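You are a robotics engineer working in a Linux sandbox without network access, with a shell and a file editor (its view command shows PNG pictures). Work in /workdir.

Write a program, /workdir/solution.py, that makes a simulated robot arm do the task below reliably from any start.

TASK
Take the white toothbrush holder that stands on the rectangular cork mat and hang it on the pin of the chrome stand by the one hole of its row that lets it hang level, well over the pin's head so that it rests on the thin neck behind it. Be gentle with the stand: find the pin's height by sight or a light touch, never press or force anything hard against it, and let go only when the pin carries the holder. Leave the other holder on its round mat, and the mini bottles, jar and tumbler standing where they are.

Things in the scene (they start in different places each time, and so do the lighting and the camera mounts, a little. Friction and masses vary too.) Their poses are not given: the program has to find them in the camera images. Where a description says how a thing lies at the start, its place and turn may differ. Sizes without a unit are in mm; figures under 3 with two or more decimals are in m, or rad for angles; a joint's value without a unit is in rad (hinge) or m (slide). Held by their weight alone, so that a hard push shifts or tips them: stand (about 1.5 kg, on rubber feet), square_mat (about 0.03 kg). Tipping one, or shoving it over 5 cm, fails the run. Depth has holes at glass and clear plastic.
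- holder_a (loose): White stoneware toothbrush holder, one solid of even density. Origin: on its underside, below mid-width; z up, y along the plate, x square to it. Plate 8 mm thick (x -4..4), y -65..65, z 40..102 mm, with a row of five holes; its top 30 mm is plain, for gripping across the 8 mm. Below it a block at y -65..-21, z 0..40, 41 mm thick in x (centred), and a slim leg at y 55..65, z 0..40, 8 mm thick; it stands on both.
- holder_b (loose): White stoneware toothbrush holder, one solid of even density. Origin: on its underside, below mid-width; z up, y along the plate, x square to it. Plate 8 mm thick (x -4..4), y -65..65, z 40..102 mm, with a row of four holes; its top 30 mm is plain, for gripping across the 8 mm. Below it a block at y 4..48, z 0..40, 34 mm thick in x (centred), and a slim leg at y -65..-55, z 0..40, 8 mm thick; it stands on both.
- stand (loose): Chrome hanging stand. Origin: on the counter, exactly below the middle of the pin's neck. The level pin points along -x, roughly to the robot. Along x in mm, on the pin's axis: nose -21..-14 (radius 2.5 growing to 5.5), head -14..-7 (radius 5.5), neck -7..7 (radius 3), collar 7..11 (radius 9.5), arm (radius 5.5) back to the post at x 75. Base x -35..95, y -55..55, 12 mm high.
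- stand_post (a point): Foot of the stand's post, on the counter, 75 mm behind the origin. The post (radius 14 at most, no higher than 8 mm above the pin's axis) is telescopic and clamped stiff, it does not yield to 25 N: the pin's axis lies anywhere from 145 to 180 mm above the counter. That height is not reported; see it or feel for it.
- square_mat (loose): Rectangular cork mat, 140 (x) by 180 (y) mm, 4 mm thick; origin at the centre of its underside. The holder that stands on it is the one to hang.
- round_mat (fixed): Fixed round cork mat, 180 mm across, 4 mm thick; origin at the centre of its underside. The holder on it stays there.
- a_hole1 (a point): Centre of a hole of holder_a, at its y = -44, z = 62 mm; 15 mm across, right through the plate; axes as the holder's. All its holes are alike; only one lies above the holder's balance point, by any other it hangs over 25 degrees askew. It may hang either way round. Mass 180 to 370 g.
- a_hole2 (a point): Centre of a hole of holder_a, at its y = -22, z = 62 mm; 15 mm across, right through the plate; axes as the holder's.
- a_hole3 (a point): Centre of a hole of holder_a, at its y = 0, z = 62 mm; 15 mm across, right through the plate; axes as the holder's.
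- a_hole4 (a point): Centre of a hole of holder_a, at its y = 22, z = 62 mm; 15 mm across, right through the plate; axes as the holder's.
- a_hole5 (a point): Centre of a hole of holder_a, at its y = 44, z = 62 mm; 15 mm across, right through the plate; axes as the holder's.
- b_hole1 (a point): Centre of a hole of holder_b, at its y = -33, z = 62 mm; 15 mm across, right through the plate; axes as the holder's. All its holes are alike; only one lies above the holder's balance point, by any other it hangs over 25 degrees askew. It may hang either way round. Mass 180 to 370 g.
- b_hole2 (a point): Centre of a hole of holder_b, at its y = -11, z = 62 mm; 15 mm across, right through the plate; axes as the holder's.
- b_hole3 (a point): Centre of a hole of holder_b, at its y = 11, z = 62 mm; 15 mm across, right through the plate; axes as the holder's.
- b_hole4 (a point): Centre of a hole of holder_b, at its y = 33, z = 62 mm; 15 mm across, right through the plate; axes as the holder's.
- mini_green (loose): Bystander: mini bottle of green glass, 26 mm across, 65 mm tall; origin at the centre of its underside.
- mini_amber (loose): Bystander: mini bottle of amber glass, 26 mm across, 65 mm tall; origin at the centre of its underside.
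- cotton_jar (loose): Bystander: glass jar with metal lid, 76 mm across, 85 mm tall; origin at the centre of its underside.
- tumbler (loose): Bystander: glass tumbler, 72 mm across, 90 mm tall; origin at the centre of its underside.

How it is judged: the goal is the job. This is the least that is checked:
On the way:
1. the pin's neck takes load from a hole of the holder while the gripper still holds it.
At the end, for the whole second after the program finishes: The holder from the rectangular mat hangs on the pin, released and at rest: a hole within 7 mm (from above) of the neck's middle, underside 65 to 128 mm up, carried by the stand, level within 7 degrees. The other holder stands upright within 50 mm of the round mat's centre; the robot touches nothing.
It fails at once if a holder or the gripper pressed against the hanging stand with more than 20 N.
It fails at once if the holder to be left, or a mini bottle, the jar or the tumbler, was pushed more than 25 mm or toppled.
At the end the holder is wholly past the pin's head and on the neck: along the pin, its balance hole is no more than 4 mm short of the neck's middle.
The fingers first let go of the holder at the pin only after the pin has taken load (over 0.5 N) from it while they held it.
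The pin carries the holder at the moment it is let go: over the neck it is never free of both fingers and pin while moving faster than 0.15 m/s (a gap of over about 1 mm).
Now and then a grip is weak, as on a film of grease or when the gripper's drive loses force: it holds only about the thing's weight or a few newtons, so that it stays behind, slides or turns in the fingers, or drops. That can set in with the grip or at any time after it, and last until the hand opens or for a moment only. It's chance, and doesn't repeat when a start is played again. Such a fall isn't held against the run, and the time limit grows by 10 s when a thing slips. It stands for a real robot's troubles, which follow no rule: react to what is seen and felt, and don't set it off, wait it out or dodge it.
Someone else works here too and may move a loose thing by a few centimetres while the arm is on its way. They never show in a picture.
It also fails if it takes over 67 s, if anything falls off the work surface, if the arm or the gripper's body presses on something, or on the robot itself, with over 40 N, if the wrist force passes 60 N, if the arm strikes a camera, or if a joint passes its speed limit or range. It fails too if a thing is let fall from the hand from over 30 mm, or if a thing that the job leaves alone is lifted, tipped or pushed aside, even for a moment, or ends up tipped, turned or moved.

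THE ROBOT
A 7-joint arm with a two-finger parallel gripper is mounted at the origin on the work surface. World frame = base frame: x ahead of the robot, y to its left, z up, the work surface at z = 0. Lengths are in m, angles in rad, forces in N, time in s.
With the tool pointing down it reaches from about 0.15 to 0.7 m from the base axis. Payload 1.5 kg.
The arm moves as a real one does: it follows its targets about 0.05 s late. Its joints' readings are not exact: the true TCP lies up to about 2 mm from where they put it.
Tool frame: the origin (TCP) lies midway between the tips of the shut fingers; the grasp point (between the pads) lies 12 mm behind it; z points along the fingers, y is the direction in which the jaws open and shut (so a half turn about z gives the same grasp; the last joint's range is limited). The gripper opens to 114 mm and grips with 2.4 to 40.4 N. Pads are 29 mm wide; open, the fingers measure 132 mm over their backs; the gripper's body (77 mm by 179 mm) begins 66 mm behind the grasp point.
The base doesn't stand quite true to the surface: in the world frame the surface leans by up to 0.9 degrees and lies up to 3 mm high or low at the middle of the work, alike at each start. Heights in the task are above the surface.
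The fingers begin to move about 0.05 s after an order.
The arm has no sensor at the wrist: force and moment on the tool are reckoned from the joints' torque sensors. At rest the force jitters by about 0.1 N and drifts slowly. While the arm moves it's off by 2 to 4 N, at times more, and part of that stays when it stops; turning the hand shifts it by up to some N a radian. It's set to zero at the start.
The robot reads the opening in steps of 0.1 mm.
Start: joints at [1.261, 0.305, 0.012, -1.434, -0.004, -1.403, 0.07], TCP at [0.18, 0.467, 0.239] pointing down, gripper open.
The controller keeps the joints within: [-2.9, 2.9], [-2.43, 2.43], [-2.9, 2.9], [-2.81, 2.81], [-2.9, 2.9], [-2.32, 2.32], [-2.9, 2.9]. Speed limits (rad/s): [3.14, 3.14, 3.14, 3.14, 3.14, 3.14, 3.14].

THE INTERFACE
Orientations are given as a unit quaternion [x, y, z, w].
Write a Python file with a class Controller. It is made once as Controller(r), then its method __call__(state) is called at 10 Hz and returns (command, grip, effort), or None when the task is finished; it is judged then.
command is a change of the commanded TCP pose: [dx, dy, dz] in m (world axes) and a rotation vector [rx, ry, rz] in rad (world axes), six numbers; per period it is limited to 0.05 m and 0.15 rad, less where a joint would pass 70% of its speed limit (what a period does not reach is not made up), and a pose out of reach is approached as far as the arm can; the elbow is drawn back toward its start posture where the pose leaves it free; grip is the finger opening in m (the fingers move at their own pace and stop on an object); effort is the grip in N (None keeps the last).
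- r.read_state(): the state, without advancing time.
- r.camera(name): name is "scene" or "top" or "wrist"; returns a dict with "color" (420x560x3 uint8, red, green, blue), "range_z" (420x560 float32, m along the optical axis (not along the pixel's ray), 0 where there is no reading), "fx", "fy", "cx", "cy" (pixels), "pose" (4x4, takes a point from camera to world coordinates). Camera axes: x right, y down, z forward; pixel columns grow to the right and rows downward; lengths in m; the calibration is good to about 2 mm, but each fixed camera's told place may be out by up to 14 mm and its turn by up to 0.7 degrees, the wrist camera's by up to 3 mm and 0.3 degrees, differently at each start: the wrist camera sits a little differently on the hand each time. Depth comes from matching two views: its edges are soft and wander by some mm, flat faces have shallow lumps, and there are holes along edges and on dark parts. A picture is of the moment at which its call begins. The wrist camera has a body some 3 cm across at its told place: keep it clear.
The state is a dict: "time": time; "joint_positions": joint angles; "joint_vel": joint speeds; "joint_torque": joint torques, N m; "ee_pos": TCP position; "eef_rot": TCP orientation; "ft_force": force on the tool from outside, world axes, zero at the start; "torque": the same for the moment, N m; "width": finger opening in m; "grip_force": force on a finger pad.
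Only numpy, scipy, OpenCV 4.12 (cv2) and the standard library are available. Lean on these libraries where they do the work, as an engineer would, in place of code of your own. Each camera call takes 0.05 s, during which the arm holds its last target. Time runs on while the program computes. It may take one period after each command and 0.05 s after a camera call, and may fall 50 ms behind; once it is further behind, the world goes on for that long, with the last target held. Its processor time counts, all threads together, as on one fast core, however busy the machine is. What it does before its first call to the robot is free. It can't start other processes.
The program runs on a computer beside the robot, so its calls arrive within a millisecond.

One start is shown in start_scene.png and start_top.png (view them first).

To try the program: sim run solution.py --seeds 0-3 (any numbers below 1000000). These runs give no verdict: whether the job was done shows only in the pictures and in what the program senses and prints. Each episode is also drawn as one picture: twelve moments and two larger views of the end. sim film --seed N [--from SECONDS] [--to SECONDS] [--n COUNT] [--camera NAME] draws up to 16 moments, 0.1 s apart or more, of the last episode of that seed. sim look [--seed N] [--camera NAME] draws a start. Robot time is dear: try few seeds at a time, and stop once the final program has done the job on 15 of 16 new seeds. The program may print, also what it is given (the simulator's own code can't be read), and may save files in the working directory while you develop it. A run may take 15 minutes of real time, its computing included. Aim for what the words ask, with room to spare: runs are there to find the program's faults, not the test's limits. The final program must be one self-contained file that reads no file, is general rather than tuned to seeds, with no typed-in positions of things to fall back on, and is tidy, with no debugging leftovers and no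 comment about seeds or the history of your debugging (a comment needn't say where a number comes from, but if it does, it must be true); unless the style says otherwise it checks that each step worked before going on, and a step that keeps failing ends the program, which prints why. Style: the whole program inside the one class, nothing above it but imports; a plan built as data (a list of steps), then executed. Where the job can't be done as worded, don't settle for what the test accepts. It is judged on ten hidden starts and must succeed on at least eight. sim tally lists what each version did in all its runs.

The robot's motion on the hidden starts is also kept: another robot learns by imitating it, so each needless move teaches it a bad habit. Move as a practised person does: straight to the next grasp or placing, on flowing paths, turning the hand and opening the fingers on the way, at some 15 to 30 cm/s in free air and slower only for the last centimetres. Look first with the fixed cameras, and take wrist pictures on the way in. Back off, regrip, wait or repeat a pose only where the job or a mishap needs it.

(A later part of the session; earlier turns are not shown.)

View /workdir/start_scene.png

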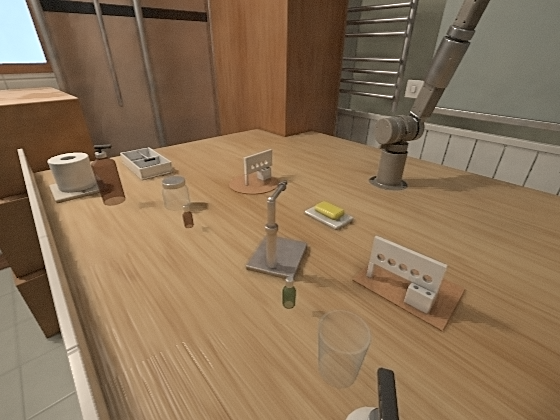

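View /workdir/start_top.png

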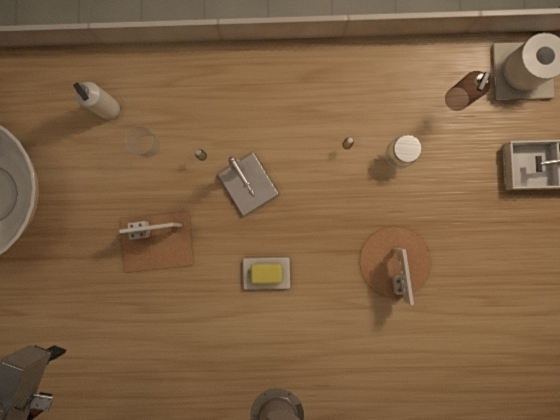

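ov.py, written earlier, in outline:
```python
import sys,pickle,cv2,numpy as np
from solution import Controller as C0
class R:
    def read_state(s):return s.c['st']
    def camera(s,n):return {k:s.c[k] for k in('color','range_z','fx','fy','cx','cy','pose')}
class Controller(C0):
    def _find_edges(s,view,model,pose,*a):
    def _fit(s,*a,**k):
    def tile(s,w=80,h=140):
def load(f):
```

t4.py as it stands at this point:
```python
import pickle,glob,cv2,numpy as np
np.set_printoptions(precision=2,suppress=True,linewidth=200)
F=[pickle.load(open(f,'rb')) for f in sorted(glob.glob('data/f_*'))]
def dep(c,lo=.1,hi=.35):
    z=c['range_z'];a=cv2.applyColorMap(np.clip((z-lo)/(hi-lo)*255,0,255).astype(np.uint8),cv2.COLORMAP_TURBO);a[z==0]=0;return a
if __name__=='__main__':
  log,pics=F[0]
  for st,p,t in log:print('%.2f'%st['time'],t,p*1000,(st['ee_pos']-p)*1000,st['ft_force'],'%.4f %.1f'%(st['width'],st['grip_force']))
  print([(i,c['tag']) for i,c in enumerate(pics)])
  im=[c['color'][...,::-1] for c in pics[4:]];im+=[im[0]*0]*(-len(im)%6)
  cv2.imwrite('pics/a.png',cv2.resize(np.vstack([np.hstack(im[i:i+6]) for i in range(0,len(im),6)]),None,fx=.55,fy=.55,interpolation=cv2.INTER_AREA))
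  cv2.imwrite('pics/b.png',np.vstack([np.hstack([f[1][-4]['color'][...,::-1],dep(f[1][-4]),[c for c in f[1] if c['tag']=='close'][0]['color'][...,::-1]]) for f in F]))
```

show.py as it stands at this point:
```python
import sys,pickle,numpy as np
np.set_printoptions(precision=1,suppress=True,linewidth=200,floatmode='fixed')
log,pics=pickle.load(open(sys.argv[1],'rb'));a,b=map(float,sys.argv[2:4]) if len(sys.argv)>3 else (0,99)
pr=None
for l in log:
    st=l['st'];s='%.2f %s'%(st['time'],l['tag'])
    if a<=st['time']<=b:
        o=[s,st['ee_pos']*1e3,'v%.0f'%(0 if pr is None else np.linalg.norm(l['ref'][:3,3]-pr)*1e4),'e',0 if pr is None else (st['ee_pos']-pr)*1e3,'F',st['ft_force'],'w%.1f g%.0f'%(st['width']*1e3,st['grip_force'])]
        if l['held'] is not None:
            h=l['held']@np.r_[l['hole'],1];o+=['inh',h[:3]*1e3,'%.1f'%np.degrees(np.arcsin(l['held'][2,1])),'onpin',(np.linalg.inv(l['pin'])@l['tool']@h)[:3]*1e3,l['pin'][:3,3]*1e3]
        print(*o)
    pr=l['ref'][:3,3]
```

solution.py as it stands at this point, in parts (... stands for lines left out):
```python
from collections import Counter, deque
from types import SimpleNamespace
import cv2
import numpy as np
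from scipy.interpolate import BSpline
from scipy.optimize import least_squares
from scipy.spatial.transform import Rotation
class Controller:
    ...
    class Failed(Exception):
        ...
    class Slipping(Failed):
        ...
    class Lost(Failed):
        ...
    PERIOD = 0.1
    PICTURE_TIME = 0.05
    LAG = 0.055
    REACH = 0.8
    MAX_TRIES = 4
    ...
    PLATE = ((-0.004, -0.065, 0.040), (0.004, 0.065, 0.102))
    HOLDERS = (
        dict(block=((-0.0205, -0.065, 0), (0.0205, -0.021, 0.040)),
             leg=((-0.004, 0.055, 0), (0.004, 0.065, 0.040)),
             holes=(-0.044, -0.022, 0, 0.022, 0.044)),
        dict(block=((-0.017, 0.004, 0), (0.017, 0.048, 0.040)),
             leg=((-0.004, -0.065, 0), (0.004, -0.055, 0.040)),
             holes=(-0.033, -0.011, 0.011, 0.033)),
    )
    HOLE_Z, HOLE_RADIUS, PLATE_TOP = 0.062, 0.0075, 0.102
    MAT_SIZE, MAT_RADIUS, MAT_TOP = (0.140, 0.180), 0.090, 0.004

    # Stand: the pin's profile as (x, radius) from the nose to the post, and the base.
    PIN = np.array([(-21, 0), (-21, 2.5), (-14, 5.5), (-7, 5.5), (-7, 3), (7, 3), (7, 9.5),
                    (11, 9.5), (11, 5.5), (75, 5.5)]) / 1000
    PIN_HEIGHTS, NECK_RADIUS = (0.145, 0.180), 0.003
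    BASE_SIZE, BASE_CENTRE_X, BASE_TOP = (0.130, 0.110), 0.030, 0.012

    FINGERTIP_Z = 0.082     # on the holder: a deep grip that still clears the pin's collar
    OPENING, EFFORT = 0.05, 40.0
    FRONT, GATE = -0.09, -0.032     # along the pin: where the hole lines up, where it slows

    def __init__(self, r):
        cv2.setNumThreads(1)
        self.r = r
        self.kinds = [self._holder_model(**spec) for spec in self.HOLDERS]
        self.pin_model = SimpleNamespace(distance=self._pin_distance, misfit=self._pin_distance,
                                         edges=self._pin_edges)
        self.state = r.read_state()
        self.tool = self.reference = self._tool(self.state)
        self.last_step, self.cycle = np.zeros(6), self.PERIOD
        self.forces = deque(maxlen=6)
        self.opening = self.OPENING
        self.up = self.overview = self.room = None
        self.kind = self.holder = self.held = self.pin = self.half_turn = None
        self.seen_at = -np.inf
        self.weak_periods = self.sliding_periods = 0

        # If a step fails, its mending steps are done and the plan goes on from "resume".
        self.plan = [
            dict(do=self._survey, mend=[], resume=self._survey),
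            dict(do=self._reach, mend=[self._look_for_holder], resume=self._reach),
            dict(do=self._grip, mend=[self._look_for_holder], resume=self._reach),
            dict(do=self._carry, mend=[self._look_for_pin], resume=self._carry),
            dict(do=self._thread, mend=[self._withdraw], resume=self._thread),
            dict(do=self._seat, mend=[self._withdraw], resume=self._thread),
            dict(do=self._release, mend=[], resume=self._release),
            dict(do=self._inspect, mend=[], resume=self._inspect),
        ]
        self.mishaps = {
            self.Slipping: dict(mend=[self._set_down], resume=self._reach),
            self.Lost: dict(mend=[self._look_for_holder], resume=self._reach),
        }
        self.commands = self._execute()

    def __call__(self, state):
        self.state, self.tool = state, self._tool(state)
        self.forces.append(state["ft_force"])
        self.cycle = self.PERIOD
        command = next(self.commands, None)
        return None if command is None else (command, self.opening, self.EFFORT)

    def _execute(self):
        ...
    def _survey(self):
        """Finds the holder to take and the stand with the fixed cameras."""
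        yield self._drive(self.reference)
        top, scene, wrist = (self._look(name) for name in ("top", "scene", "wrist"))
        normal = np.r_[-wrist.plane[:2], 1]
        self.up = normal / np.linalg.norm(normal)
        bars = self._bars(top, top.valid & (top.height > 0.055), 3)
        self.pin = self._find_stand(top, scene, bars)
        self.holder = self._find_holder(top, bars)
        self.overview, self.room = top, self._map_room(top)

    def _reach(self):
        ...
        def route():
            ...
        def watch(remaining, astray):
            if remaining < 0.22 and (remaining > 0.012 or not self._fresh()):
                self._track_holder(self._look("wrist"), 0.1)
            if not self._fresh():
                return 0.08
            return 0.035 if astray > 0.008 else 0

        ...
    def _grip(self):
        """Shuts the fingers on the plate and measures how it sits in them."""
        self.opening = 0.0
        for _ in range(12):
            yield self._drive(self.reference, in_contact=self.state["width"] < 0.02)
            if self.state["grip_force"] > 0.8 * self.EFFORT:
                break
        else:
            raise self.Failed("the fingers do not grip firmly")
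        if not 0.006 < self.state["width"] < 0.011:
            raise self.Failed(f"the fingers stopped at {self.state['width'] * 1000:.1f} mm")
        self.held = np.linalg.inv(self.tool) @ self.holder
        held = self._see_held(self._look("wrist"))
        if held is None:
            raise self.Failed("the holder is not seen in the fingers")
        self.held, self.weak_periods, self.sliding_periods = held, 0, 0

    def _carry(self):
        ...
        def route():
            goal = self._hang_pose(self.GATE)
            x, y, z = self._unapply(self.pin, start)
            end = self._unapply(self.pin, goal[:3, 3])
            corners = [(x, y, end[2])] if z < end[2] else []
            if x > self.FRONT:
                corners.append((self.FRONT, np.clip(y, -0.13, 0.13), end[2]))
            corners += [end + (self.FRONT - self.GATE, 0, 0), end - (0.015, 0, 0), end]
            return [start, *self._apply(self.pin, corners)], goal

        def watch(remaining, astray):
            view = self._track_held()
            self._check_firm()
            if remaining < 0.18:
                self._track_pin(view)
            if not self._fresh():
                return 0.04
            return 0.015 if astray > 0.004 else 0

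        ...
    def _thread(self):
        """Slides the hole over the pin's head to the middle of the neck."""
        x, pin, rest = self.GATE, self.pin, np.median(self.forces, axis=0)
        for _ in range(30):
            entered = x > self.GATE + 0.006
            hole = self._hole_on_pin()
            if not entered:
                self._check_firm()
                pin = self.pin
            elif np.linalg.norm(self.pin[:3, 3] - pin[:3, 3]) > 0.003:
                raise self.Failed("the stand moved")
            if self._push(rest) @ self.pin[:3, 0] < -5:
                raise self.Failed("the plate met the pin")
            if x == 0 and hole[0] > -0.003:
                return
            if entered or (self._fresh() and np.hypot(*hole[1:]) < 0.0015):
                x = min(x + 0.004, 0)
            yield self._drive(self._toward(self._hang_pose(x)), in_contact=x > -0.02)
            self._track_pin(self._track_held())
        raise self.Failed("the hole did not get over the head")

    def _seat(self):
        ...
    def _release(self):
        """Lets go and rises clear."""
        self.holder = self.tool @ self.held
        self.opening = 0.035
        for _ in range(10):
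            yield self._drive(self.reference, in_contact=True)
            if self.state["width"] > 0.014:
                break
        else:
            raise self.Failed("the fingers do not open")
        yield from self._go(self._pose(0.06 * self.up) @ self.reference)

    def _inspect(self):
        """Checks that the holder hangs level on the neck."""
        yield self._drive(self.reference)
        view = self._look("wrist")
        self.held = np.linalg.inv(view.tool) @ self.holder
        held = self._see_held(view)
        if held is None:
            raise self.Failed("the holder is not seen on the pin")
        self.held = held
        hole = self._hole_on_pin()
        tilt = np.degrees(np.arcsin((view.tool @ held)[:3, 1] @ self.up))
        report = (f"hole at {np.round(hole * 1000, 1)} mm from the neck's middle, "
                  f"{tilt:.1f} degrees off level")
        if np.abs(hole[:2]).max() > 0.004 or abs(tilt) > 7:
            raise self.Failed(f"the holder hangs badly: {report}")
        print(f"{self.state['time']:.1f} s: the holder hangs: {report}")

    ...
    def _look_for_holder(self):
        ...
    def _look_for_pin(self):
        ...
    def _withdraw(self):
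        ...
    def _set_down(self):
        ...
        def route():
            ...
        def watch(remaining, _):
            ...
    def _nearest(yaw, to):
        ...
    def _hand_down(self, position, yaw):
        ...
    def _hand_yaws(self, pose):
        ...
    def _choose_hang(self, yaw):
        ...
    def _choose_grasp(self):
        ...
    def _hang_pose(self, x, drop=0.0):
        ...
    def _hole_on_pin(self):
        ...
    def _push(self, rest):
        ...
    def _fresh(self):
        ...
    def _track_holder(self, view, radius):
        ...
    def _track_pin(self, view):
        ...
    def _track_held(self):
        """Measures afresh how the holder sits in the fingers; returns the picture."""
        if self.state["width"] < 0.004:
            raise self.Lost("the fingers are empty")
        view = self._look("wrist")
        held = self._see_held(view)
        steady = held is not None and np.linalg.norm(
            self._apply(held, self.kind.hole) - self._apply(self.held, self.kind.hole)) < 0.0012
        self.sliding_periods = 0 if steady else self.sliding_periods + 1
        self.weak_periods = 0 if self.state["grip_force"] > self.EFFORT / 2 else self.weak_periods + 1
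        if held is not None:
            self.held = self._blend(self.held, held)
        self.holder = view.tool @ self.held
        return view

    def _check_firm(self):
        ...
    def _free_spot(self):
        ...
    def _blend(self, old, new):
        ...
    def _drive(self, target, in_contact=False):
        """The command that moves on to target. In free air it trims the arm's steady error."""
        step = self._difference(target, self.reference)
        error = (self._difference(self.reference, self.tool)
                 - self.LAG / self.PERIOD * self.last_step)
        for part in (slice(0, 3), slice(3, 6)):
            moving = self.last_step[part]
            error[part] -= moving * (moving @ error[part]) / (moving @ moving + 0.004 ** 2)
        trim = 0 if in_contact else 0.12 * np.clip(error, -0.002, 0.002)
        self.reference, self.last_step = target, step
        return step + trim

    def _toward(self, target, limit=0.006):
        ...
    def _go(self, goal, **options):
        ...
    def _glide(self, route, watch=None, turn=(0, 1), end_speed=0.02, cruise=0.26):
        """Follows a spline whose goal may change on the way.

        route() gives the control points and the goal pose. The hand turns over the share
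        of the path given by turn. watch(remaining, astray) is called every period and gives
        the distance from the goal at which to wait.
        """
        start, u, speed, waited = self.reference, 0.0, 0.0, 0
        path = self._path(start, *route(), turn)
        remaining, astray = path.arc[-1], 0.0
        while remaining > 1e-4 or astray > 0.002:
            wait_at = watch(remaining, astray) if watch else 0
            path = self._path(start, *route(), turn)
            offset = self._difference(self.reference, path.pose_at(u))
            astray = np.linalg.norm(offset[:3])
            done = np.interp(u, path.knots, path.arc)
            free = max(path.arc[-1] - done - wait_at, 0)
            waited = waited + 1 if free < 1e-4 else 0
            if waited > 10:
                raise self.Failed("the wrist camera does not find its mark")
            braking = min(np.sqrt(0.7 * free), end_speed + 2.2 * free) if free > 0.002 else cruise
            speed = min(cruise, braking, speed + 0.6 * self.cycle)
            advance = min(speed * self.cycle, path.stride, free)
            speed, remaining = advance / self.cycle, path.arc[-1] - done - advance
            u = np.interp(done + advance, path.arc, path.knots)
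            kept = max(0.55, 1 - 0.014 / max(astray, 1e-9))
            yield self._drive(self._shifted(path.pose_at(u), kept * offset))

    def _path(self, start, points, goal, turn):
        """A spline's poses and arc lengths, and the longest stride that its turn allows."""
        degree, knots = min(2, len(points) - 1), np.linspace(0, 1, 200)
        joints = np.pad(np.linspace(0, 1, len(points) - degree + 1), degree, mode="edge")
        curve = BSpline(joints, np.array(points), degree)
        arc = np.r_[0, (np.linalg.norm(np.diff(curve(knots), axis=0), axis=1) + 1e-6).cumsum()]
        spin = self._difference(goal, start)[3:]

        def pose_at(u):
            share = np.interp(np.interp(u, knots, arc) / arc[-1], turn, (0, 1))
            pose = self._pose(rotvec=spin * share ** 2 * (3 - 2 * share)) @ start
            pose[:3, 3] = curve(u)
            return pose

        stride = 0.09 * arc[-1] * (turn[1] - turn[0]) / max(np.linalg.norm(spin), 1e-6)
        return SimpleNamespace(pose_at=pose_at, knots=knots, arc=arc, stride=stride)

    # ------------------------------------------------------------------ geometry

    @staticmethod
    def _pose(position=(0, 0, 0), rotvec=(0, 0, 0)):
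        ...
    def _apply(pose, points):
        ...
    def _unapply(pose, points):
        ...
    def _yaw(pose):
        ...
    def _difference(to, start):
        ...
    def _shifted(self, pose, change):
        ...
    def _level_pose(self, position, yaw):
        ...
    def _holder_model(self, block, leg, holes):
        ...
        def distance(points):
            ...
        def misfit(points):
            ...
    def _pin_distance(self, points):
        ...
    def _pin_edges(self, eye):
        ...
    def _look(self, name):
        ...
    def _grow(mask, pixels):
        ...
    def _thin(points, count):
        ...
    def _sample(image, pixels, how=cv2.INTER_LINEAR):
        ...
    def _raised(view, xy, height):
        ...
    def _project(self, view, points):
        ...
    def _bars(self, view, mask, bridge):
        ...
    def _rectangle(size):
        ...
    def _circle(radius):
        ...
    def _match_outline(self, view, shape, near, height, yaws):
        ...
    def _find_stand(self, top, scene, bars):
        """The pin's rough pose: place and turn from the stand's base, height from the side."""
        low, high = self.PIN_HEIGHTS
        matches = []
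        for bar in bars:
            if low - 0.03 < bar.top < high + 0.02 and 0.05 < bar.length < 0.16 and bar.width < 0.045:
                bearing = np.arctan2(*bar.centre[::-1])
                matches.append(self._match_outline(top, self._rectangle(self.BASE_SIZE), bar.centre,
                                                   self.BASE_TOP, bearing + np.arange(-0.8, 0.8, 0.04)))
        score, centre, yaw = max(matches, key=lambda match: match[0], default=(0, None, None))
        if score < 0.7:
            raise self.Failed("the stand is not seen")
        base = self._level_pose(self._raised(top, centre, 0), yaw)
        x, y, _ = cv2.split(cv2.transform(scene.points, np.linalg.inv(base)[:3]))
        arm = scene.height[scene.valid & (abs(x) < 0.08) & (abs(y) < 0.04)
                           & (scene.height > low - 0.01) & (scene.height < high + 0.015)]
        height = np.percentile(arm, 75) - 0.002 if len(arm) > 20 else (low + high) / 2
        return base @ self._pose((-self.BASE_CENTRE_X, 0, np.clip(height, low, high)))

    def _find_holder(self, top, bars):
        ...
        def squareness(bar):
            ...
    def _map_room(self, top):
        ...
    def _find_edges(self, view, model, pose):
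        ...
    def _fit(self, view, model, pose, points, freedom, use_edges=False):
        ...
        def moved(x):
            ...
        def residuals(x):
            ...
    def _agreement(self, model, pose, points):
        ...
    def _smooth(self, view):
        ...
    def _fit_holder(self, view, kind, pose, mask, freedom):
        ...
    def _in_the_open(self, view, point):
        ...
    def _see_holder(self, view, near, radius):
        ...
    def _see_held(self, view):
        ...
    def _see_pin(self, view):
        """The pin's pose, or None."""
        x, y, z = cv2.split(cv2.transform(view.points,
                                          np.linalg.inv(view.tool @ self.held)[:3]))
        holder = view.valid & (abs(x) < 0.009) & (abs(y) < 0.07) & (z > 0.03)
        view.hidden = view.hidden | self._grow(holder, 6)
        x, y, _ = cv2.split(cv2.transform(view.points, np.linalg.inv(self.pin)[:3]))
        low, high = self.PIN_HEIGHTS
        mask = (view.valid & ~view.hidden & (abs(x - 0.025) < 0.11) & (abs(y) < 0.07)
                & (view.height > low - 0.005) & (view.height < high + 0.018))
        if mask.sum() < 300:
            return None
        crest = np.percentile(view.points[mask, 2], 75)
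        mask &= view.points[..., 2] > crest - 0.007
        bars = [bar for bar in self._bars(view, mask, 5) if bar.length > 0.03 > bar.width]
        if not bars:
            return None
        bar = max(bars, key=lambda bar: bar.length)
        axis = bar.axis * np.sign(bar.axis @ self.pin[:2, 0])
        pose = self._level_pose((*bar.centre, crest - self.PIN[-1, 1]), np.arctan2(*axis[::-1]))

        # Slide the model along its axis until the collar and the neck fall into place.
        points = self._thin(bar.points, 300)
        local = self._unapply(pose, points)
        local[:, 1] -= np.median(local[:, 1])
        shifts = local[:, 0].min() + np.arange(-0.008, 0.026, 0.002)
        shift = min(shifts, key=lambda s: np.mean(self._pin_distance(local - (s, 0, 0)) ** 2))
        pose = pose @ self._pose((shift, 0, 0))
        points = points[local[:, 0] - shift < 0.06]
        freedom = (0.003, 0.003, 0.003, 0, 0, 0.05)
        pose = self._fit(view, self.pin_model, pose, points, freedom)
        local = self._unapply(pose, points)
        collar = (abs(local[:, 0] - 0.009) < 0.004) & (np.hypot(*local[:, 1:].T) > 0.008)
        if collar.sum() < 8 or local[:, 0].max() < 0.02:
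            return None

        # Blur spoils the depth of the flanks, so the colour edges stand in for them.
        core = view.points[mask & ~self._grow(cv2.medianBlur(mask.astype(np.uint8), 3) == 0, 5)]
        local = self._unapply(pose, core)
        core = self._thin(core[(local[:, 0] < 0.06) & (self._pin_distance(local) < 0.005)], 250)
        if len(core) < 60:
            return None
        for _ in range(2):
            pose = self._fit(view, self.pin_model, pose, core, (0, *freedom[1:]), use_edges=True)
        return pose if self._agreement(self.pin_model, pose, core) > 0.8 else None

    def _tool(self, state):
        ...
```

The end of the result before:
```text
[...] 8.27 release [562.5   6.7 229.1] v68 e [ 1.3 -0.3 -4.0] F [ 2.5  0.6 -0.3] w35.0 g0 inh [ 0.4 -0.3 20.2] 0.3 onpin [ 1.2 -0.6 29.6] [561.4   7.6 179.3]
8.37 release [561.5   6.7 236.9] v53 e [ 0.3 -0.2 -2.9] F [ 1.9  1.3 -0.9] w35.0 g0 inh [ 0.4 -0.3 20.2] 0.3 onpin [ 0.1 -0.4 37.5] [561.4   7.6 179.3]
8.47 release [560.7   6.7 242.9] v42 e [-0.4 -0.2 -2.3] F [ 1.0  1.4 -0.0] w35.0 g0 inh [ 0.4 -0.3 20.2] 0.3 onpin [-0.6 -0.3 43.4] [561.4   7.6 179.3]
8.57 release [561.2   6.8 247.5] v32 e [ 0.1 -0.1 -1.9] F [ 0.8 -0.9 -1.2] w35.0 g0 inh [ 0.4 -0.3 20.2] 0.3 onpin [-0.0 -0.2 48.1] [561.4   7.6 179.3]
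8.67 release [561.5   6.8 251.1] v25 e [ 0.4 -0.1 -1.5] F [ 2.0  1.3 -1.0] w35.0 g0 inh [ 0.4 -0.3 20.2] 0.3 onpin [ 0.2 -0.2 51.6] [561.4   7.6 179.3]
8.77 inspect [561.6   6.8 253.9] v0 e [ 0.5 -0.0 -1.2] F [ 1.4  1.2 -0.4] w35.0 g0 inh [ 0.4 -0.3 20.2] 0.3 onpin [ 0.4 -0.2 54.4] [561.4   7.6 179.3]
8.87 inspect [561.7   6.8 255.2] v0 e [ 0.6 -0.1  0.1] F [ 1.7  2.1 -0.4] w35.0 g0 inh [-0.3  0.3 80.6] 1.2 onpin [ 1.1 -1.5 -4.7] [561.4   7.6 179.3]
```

```bash
cd /workdir; cat > q.py <<'E'
from ov import *
from t4 import dep
log,pics,C,at=load(sys.argv[1]);T=[]
for t in map(float,sys.argv[2:]):
    c=min(pics,key=lambda c:abs(c['st']['time']-t));T.append(np.vstack([c['color'][...,::-1],dep(c)]))
cv2.imwrite('pics/a.png',np.hstack(T))
E
python3 q.py data/r_20189014758.pkl 8.06 9.0 13;python3 show.py data/r_20189014758.pkl 10.6 16| cut -c1-175
```

View /workdir/pics/a.png

```text
10.66 look_for_pin [545.4 122.8 226.3] v35 e [-0.4  0.0 -2.8] F [ 2.1  0.9 -3.5] w7.9 g40 inh [-1.0  1.1 16.9] 0.1 onpin [-72.3  -0.5  50.2] [618.9 122.5 159.4]
10.76 look_for_pin [545.6 122.7 230.7] v28 e [-0.1  0.0 -2.0] F [ 0.4  0.3 -3.2] w7.9 g40 inh [-1.0  1.1 16.9] 0.1 onpin [-72.0  -0.5  54.5] [618.9 122.5 159.4]
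10.86 look_for_pin [545.8 122.6 234.0] v7 e [-0.0 -0.1 -1.4] F [ 1.8  0.8 -2.2] w7.9 g40 inh [-1.0  1.1 16.9] 0.1 onpin [-71.9  -0.5  57.8] [618.9 122.5 159.4]
10.96 carry [546.0 122.6 235.9] v135 e [ 0.2 -0.1 -0.2] F [ 2.6  1.5 -2.9] w7.9 g40 inh [-0.9  0.5 16.9] 0.1 onpin [-77.7   0.5  47.0] [624.4 121.3 172.1]
11.16 carry [546.5 122.9 232.0] v270 e [3.9 0.1 9.0] F [ 2.7  1.3 -0.9] w7.9 g40 inh [-0.9  0.4 16.9] 0.0 onpin [-77.1   0.6  43.3] [624.3 121.4 172.1]
11.31 carry [542.8 123.0 213.3] v178 e [ 6.7  0.1 16.6] F [1.6 0.4 0.6] w7.9 g40 inh [-1.0  0.4 16.9] 0.0 onpin [-80.8   0.4  24.6] [624.4 121.4 172.1]
11.46 carry [542.3 124.1 196.1] v175 e [-9.8  1.5  7.3] F [ 1.0  0.9 -1.1] w7.9 g40 inh [-1.0  0.8 16.9] 0.1 onpin [-81.2   1.5   7.4] [624.3 121.4 172.0]
11.61 carry [556.0 119.0 191.1] v119 e [-13.6  -3.6   2.3] F [-2.5  0.8 -2.5] w7.9 g40 inh [-1.0  0.6 16.9] 0.1 onpin [-68.0  -3.8   2.4] [624.5 121.4 172.0]
11.76 carry [570.2 119.1 191.0] v80 e [-11.2  -3.4   2.2] F [-4.2  0.1 -3.6] w7.9 g40 inh [-1.0  0.5 16.9] 0.1 onpin [-54.0  -3.6   2.3] [624.6 121.4 172.0]
11.91 carry [580.5 120.1 190.4] v26 e [-8.9 -2.4  1.5] F [-2.9 -1.6 -1.3] w7.9 g40 inh [-1.0  0.5 17.0] 0.2 onpin [-43.7  -2.5   1.6] [624.7 121.4 172.0]
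12.06 thread [587.2 122.0 189.1] v41 e [-4.8 -0.5  0.3] F [-1.3 -1.3 -2.4] w7.9 g40 inh [-1.0  0.5 17.0] 0.2 onpin [-37.0  -0.6   0.3] [624.7 121.4 172.0]
12.16 thread [595.1 124.9 188.5] v2 e [-1.0  2.4 -0.4] F [ 2.8  1.9 -1.9] w7.9 g40 inh [-0.8  0.5 16.9] 0.1 onpin [-29.0   2.5  -0.5] [624.7 121.4 172.1]
12.31 thread [595.6 123.8 188.0] v1 e [-0.6  1.4 -1.0] F [ 2.9  0.2 -2.2] w7.9 g40 inh [-0.9  0.4 16.9] 0.1 onpin [-28.6   1.3  -1.0] [624.6 121.4 172.2]
12.46 thread [594.7 122.6 188.1] v40 e [-1.4  0.1 -0.9] F [ 2.3  1.2 -2.5] w7.9 g40 inh [-0.7  0.4 16.9] 0.0 onpin [-29.5   0.1  -1.0] [624.6 121.5 172.2]
12.61 thread [597.9 122.6 188.6] v42 e [-2.3  0.2 -0.5] F [ 1.8  1.1 -1.3] w7.9 g40 inh [-0.7  0.4 16.9] -0.1 onpin [-26.5   0.2  -0.4] [624.8 121.5 172.2]
12.76 thread [601.7 121.8 188.9] v40 e [-2.7 -0.4 -0.2] F [ 1.2 -0.7 -1.6] w7.9 g40 inh [-0.9  0.5 16.9] 0.0 onpin [-22.7  -0.5  -0.2] [624.9 121.4 172.2]
12.91 thread [607.3 122.5 188.8] v44 e [-1.1  0.2 -0.3] F [ 0.6  0.5 -2.1] w7.9 g40 inh [-0.9  0.4 16.9] -0.0 onpin [-17.4   0.1  -0.3] [625.2 121.4 172.3]
13.06 thread [610.0 122.6 188.5] v43 e [-2.7  0.2 -0.6] F [-0.2  1.0 -1.7] w7.9 g40 inh [-0.9  0.5 17.0] 0.1 onpin [-15.0   0.1  -0.7] [625.6 121.5 172.3]
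13.21 thread [614.6 122.0 188.9] v41 e [-2.4 -0.5 -0.3] F [ 1.6  1.5 -1.4] w7.9 g40 inh [-1.0  0.5 17.0] 0.1 onpin [-10.5  -0.5  -0.4] [625.6 121.5 172.3]
13.36 thread [620.2 123.3 188.9] v41 e [-0.9  0.8 -0.4] F [ 1.5  1.1 -1.6] w7.9 g40 inh [-1.0  0.4 17.0] 0.1 onpin [-4.9  0.9 -0.4] [625.6 121.5 172.3]
13.51 seat [622.6 122.6 188.8] v15 e [-2.5  0.1 -0.5] F [ 0.8 -0.1 -2.9] w7.9 g40 inh [-1.0  0.4 17.0] 0.1 onpin [-2.5  0.1 -0.5] [625.6 121.5 172.3]
13.66 seat [626.3 122.2 188.2] v15 e [ 1.2 -0.3  0.3] F [ 1.8  1.5 -2.4] w7.9 g40 inh [-1.0  0.4 17.0] 0.2 onpin [ 1.1 -0.2 -1.2] [625.6 121.5 172.3]
13.81 seat [627.5 123.1 188.1] v5 e [2.4 0.6 1.8] F [ 4.2 -0.6 -1.9] w7.9 g40 inh [-1.0  0.3 17.0] 0.1 onpin [ 2.4  0.7 -1.2] [625.6 121.5 172.3]
13.96 seat [625.9 122.4 186.8] v5 e [ 0.8 -0.1  1.0] F [ 2.3  0.3 -2.3] w7.9 g40 inh [-1.0  0.3 17.0] 0.2 onpin [ 0.7 -0.1 -2.5] [625.6 121.5 172.3]
14.11 seat [626.2 123.0 185.6] v5 e [1.0 0.5 0.3] F [ 2.2  0.2 -1.7] w7.9 g40 inh [-1.0  0.3 17.1] 0.2 onpin [ 0.9  0.5 -3.8] [625.6 121.5 172.3]
14.26 seat [625.7 122.7 184.8] v5 e [ 0.5  0.2 -0.0] F [ 2.5  1.3 -2.0] w7.9 g40 inh [-1.1  0.3 17.0] 0.1 onpin [ 0.5  0.2 -4.5] [625.6 121.5 172.3]
14.41 seat [625.7 122.6 184.7] v5 e [0.5 0.1 0.4] F [ 2.2  1.3 -0.3] w7.9 g40 inh [-1.0  0.3 17.0] 0.1 onpin [ 0.5  0.0 -4.6] [625.6 121.5 172.3]
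14.56 seat [625.7 122.5 184.6] v5 e [0.6 0.0 0.8] F [2.0 1.4 2.5] w7.9 g40 inh [-1.0  0.4 17.0] 0.1 onpin [ 0.6 -0.0 -4.7] [625.6 121.5 172.3]
14.71 release [625.8 122.4 184.5] v0 e [ 0.6 -0.1  1.2] F [1.5 1.2 5.4] w7.9 g40 inh [-1.0  0.4 17.0] 0.1 onpin [ 0.6 -0.1 -4.8] [625.6 121.5 172.3]
14.86 release [625.9 122.5 183.5] v0 e [0.7 0.0 0.2] F [1.4 1.7 4.9] w10.3 g3 inh [-1.0  0.4 17.0] 0.1 onpin [ 0.7  0.0 -5.8] [625.6 121.5 172.3]
14.96 release [622.1 122.6 183.3] v60 e [-3.1  0.1 -0.0] F [-3.6 -1.3  5.3] w20.0 g3 inh [-1.0  0.4 17.0] 0.1 onpin [-3.3  0.0 -6.0] [625.6 121.5 172.3]
15.06 release [624.3 122.4 183.1] v120 e [-0.8 -0.1 -6.2] F [ 2.2 -0.6 -1.3] w31.0 g0 inh [-1.0  0.4 17.0] 0.1 onpin [-0.9 -0.1 -6.2] [625.6 121.5 172.3]
15.16 release [625.7 122.5 190.2] v112 e [  0.6   0.1 -11.1] F [ 3.4  1.9 -0.9] w34.5 g0 inh [-1.0  0.4 17.0] 0.1 onpin [0.5 0.1 0.9] [625.6 121.5 172.3]
15.26 release [623.8 122.7 201.9] v88 e [ -1.3   0.3 -10.6] F [ 2.6  0.0 -1.3] w35.0 g0 inh [-1.0  0.4 17.0] 0.1 onpin [-1.6  0.2 12.6] [625.6 121.5 172.3]
15.36 release [625.2 122.9 213.3] v68 e [ 0.2  0.6 -8.0] F [1.5 0.1 1.0] w35.0 g0 inh [-1.0  0.4 17.0] 0.1 onpin [ 0.0  0.5 24.0] [625.6 121.5 172.3]
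15.46 release [626.9 123.1 222.6] v53 e [ 1.9  0.8 -5.6] F [ 1.9  1.0 -0.6] w35.0 g0 inh [-1.0  0.4 17.0] 0.1 onpin [ 1.8  0.8 33.3] [625.6 121.5 172.3]
15.56 release [625.6 122.4 229.6] v42 e [ 0.6  0.2 -3.9] F [ 2.0  0.0 -0.2] w35.0 g0 inh [-1.0  0.4 17.0] 0.1 onpin [ 0.6  0.2 40.3] [625.6 121.5 172.3]
15.66 release [625.4 122.2 234.9] v32 e [ 0.4 -0.0 -2.7] F [ 1.8 -0.1 -0.3] w35.0 g0 inh [-1.0  0.4 17.0] 0.1 onpin [ 0.3 -0.0 45.6] [625.6 121.5 172.3]
15.76 release [625.3 122.1 238.9] v25 e [ 0.3 -0.1 -2.0] F [2.3 0.9 0.3] w35.0 g0 inh [-1.0  0.4 17.0] 0.1 onpin [ 0.3 -0.1 49.6] [625.6 121.5 172.3]
15.86 inspect [625.3 122.0 241.9] v0 e [ 0.3 -0.1 -1.4] F [ 1.4 -0.3  0.2] w35.0 g0 inh [-1.0  0.4 17.0] 0.1 onpin [ 0.3 -0.1 52.6] [625.6 121.5 172.3]
15.96 inspect [625.3 122.0 243.3] v0 e [ 0.4 -0.1  0.0] F [ 2.0  0.8 -0.6] w35.0 g0 inh [-0.1  0.2 75.5] -0.9 onpin [ 0.3  0.7 -4.5] [625.6 121.5 172.3]
```

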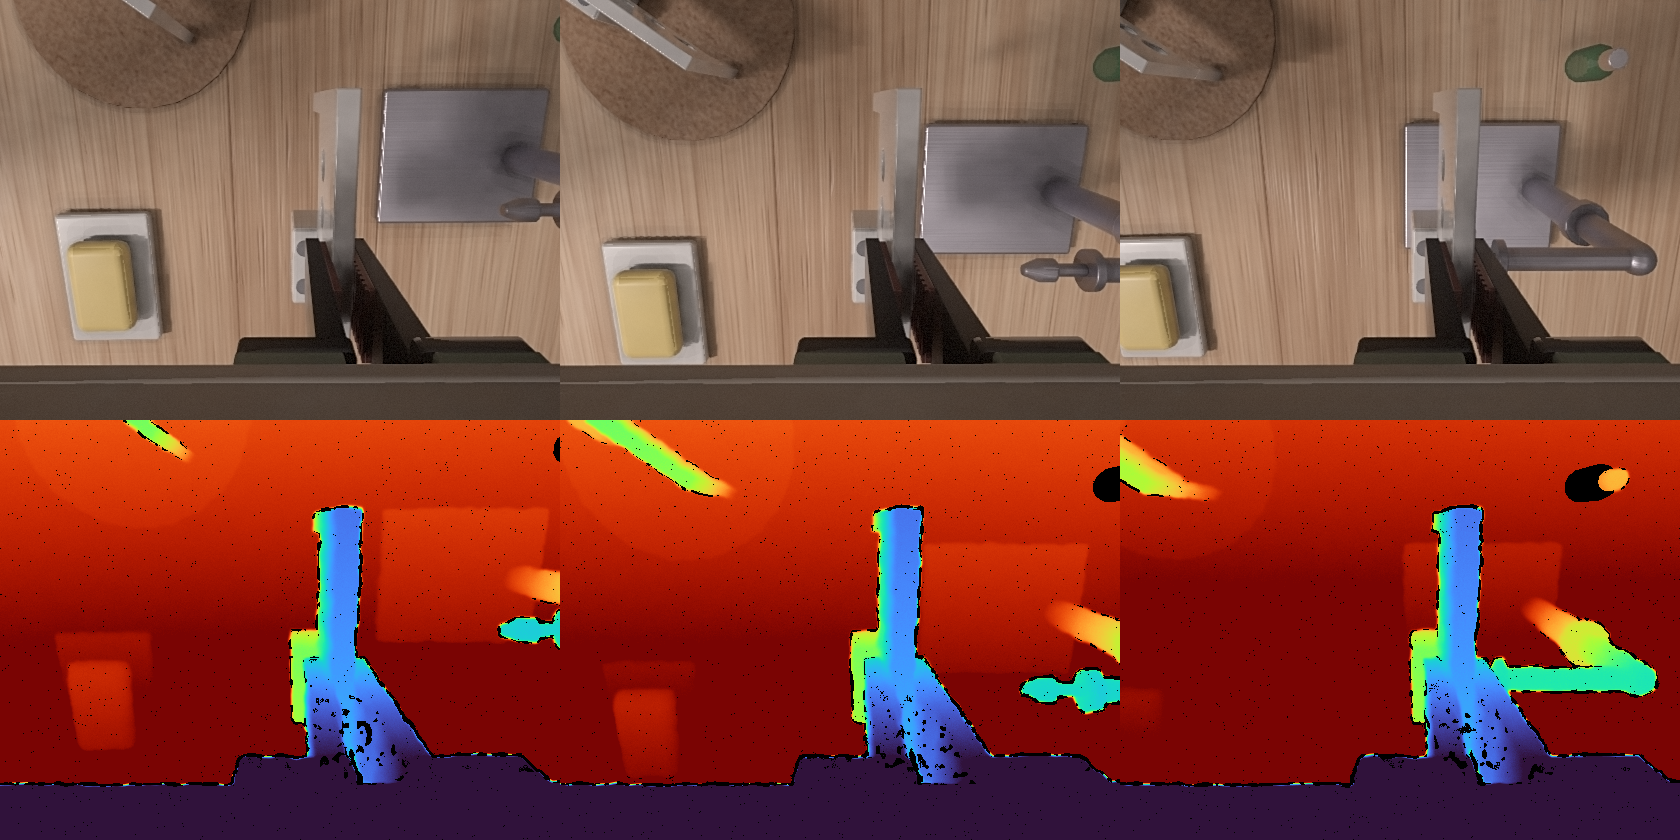

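```bash
cd /workdir; python3 - <<'E'
s=open('solution.py').read()
def rep(a,b):
    global s
    assert s.count(a)==1,a
    s=s.replace(a,b)
def between(a,b,new):
    global s
    i=s.index(a);j=s.index(b,i);s=s[:i]+new+s[j:]
rep("np.percentile(arm, 75) - 0.002","np.percentile(arm, 95) - 0.004")
rep("FINGERTIP_Z = 0.082","FINGERTIP_Z = 0.084")
between("        bars = [bar for bar in self._bars(view, mask, 5)","        # Blur spoils",'''        bars = [bar for bar in self._bars(view, mask, 5) if bar.length > 0.01 and bar.width < 0.03]
        if not bars:
            return None
        bar = max(bars, key=lambda bar: bar.length)
        long = bar.length > 0.045
        axis = bar.axis * np.sign(bar.axis @ self.pin[:2, 0]) if long else self.pin[:2, 0]
        pose = self._level_pose((*bar.centre, crest - self.PIN[-1, 1]), np.arctan2(*axis[::-1]))

        # Slide the model along its axis until the head and the collar fall into place.
        points = self._thin(bar.points, 300)
        local = self._unapply(pose, points)
        local[:, 1] -= np.median(local[:, 1])
        tip = local[:, 0].argmin()
        nose_seen = self._in_the_open(view, points[tip])
        shifts = local[tip, 0] + np.arange(0.018 if nose_seen else -0.008, 0.026, 0.002)
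        shift = min(shifts, key=lambda s: np.mean(self._pin_distance(local - (s, 0, 0)) ** 2))
        points = points[local[:, 0] - shift < 0.06]
        freedom = (0.003, 0.003, 0.003, 0, 0, 0.05 if long else 0)
        pose = self._fit(view, self.pin_model, pose @ self._pose((shift, 0, 0)), points, freedom)
        local = self._unapply(pose, points)
        collar = (abs(local[:, 0] - 0.009) < 0.004) & (np.hypot(*local[:, 1:].T) > 0.008)
        if not (nose_seen or (long and collar.sum() >= 8)):
            return None

''')
rep('''        if len(core) < 60:''','''        if len(core) < 30:''')
rep("if mask.sum() < 300:","if mask.sum() < 200:")
# carry
rep('''            corners += [end + (self.FRONT - self.GATE, 0, 0), end - (0.015, 0, 0), end]
''','''            corners += [end + (self.FRONT - self.GATE, 0, 0.01), end - (0.02, 0, 0), end]
''')
rep('''            view = self._track_held()
            self._check_firm()
            if remaining < 0.18:
                self._track_pin(view)
''','''            # A picture halts the arm for an instant, so none is taken at full speed.
            if remaining < 0.13:
                self._track_pin(self._track_held())
            elif np.linalg.norm(self.tool[:3, 3] - start) < 0.025 or self._grip_weak():
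                self._track_held()
            self._check_firm()
''')
rep('''        self.weak_periods = 0 if self.state["grip_force"] > self.EFFORT / 2 else self.weak_periods + 1
''','')
rep('''        self.forces.append(state["ft_force"])
''','''        self.forces.append(state["ft_force"])
        self.weak_periods = 0 if state["grip_force"] > self.EFFORT / 2 else self.weak_periods + 1
''')
rep("self._grip_weak()","self.weak_periods")
rep("self.held, self.weak_periods, self.sliding_periods = held, 0, 0","self.held, self.sliding_periods = held, 0")
rep("x = min(x + 0.004, 0)","x = min(x + np.clip(-x / 2, 0.002, 0.004), 0)")
rep("if remaining < 0.22 and","if remaining < 0.2 and")
rep('''        for _ in range(10):
            yield self._drive(self.reference, in_contact=True)
            if self.state["width"] > 0.014:
''','''        for _ in range(10):
            rise = 0.003 if self.state["width"] > 0.0095 else 0
            yield self._drive(self._pose(rise * self.up) @ self.reference, in_contact=True)
            if self.state["width"] > 0.014:
''')
between("            braking = min(","            u = np.interp(done + advance",'''            braking = min(np.sqrt(0.6 * free), end_speed + 2.2 * free) if free > 0.002 else cruise
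            advance = min(cruise * self.PERIOD, braking * self.cycle, advance + 0.005,
                          path.stride, free)
            remaining = path.arc[-1] - done - advance
''')
rep("start, u, speed, waited = self.reference","start, u, advance, waited = self.reference")
rep("stride = 0.09 *","stride = 0.075 *")
rep('''        trim = 0 if in_contact else 0.12 * np.clip(error, -0.002, 0.002)
''','''        even = np.exp(-np.sum((step - self.last_step)[:3] ** 2) / 0.003 ** 2)
        trim = 0 if in_contact else 0.15 * even * np.clip(error, -0.002, 0.002)
''')
rep('''        yield self._drive(self.reference)
        top, scene''','''        yield self._drive(self.reference)
        top, scene''')
open('solution.py','w').write(s)
E
cat > rp3.py <<'E'
from ov import *
for f in sys.argv[1:]:
  log,pics,C,at=load(f);print(f);V=[at(c) for c in pics[:3]];C.up=np.array([0,0,1.]);print('scene',C._find_stand(V[0],V[1],C._bars(V[0],V[0].valid&(V[0].height>.055),3))[2,3]*1e3-V[0].plane@np.r_[log[-1]['pin'][:2,3],1]*1e3,(log[-1]['pin'][2,3]-np.r_[log[-1]['pin'][:2,3],1]@at(pics[-1]).plane)*1e3)
  o=[]
  for c in pics[3:]:
    if c['tag'] not in('carry','thread','seat'):continue
    v=at(c);p=C._see_pin(v);o.append('%.1f:%s'%(c['st']['time'],'-' if p is None else (C._unapply(log[-1]['pin'],p[:3,3])*1e3).round(1)))
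  print(*o)
E
python3 rp3.py data/r_*.pkl
```

```text
data/r_19791527390.pkl
scene 171.70718568130266 172.38595778071442
6.8:- 7.2:- 7.5:- 7.9:- 8.2:- 8.6:- 8.8:- 9.1:[ 0.   0.1 -0.2] 9.3:[-0.5  0.1 -0.2] 9.6:[ 0.1 -0.  -0.1] 9.8:[ 0.1 -0.1 -0.1] 10.1:[ 0.  0. -0.] 10.3:[ 0.1 -0.1 -0. ] 10.6:[-0.4  0.  -0. ] 10.8:[ 0.4 -0.   0. ] 11.1:[ 0.2 -0.  -0. ] 11.3:[-0.2  0.1  0. ] 11.6:- 11.8:- 12.0:- 12.3:- 12.7:-
data/r_19791666183.pkl
scene 158.06742681736586 157.04516794869684
3.1:- 3.5:- 3.8:- 4.2:- 4.5:- 4.8:[-19.    0.9   0.1] 5.1:[-19.5   1.3   0.3] 5.3:[-19.1   1.9  -0.1] 5.6:[-0.3 -0.2  0.1] 5.8:[-0.4 -0.1 -0.1] 6.1:[-0.2  0.1 -0.1] 6.3:[-0.3 -0.1 -0. ] 6.6:[-0.2 -0.2  0. ] 6.7:[-0.2 -0.2  0. ] 6.9:[-0.1  0.1  0. ] 7.2:[-0.  -0.1 -0. ] 7.4:[-0.  -0.2  0.1] 7.7:[ 0.1  0.1 -0. ] 7.9:- 8.2:- 8.6:- 8.9:-
data/r_19791684225.pkl
scene 146.77017641633353 146.8134114344933
3.8:- 4.2:- 4.5:- 4.9:- 5.3:- 5.6:[-0.1 -0.2 -0.6] 5.8:[-0.3 -0.1 -0.5] 6.1:[ 0.2 -0.  -0.2] 6.3:[ 0.1 -0.  -0.1] 6.6:[-0.3 -0.   0.1] 6.8:[-0.3  0.   0. ] 7.1:[-0.2 -0.1 -0. ] 7.3:[-0.2  0.2  0. ] 7.6:[ 0.2 -0.1  0. ] 7.8:- 8.1:- 8.5:- 8.9:-
data/r_19791926681.pkl
scene 146.83223270444597 145.36196550416008
4.0:- 4.3:- 4.7:- 5.0:- 5.4:[-0.3 -0.2 -0.5] 5.6:[ 0.  -0.2 -0.4] 5.9:[ 0.1 -0.2 -0.3] 6.1:[ 0.   0.  -0.2] 6.4:[-0.  -0.3 -0.1] 6.6:[ 0.1 -0.2 -0. ] 6.7:[-0.  -0.4 -0. ] 6.9:[ 0.  -0.1 -0. ] 7.2:[-0.1 -0.1 -0. ] 7.4:[0.1 0.  0. ] 7.7:- 7.9:- 8.2:- 8.4:- 8.8:-
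data/r_20189014758.pkl
scene 170.72436292598903 168.6087040491967
6.0:- 6.1:- 6.3:- 6.4:- 6.6:- 6.7:- 6.9:- 7.0:- 7.2:- 7.3:- 7.5:- 7.6:- 7.8:[-1.  -0.2 -0.6] 7.9:[-1.2 -0.1 -0.7] 8.1:[-1.1 -0.2 -0.6] 8.2:- 8.4:- 8.5:- 8.7:- 8.8:- 9.0:- 9.1:- 9.3:- 9.4:- 9.6:- 9.7:- 9.9:- 10.0:- 11.2:[-1.4 -0.1 -0.2] 11.3:[-1.2 -0.1 -0.2] 11.5:[-1.3 -0.1 -0.3] 11.6:[-1.  -0.2 -0.2] 11.8:[-1.  -0.1 -0.3] 11.9:[-0.8 -0.1 -0.2] 12.2:[-0.9 -0.1 -0. ] 12.3:[-1.1 -0.1 -0.1] 12.5:[-1.  -0.  -0.1] 12.6:[-0.6 -0.1 -0. ] 12.8:[-0.5 -0.2 -0. ] 12.9:[-0.2 -0.  -0. ] 13.1:[0.4 0.1 0. ] 13.2:- 13.4:- 13.5:- 13.7:- 13.8:- 14.0:- 14.1:- 14.3:- 14.4:- 14.6:- 14.7:-
data/r_20189264991.pkl
scene 176.645777689858 178.5478840155322
3.2:- 3.3:- 3.5:- 3.6:- 3.8:- 3.9:- 4.1:- 4.2:- 4.4:- 4.5:- 4.7:- 4.8:[-0.1 -0.9 -0.1] 5.0:[-0.1 -0.7 -0.1] 5.1:[-0.1 -0.  -0.1] 5.3:[-0.3 -0.5 -0.2] 5.4:[-0.1 -0.1  0. ] 5.6:[ 0.  -0.2 -0. ] 5.8:[-0.2 -0.2  0. ] 6.0:[-0.2 -0.1 -0. ] 6.1:[-0.5 -0.2 -0. ] 6.3:[ 0.3 -0.3 -0. ] 6.4:[0.  0.2 0. ] 6.6:- 6.7:- 6.9:- 7.0:- 7.2:- 7.3:- 7.5:- 7.6:-
```

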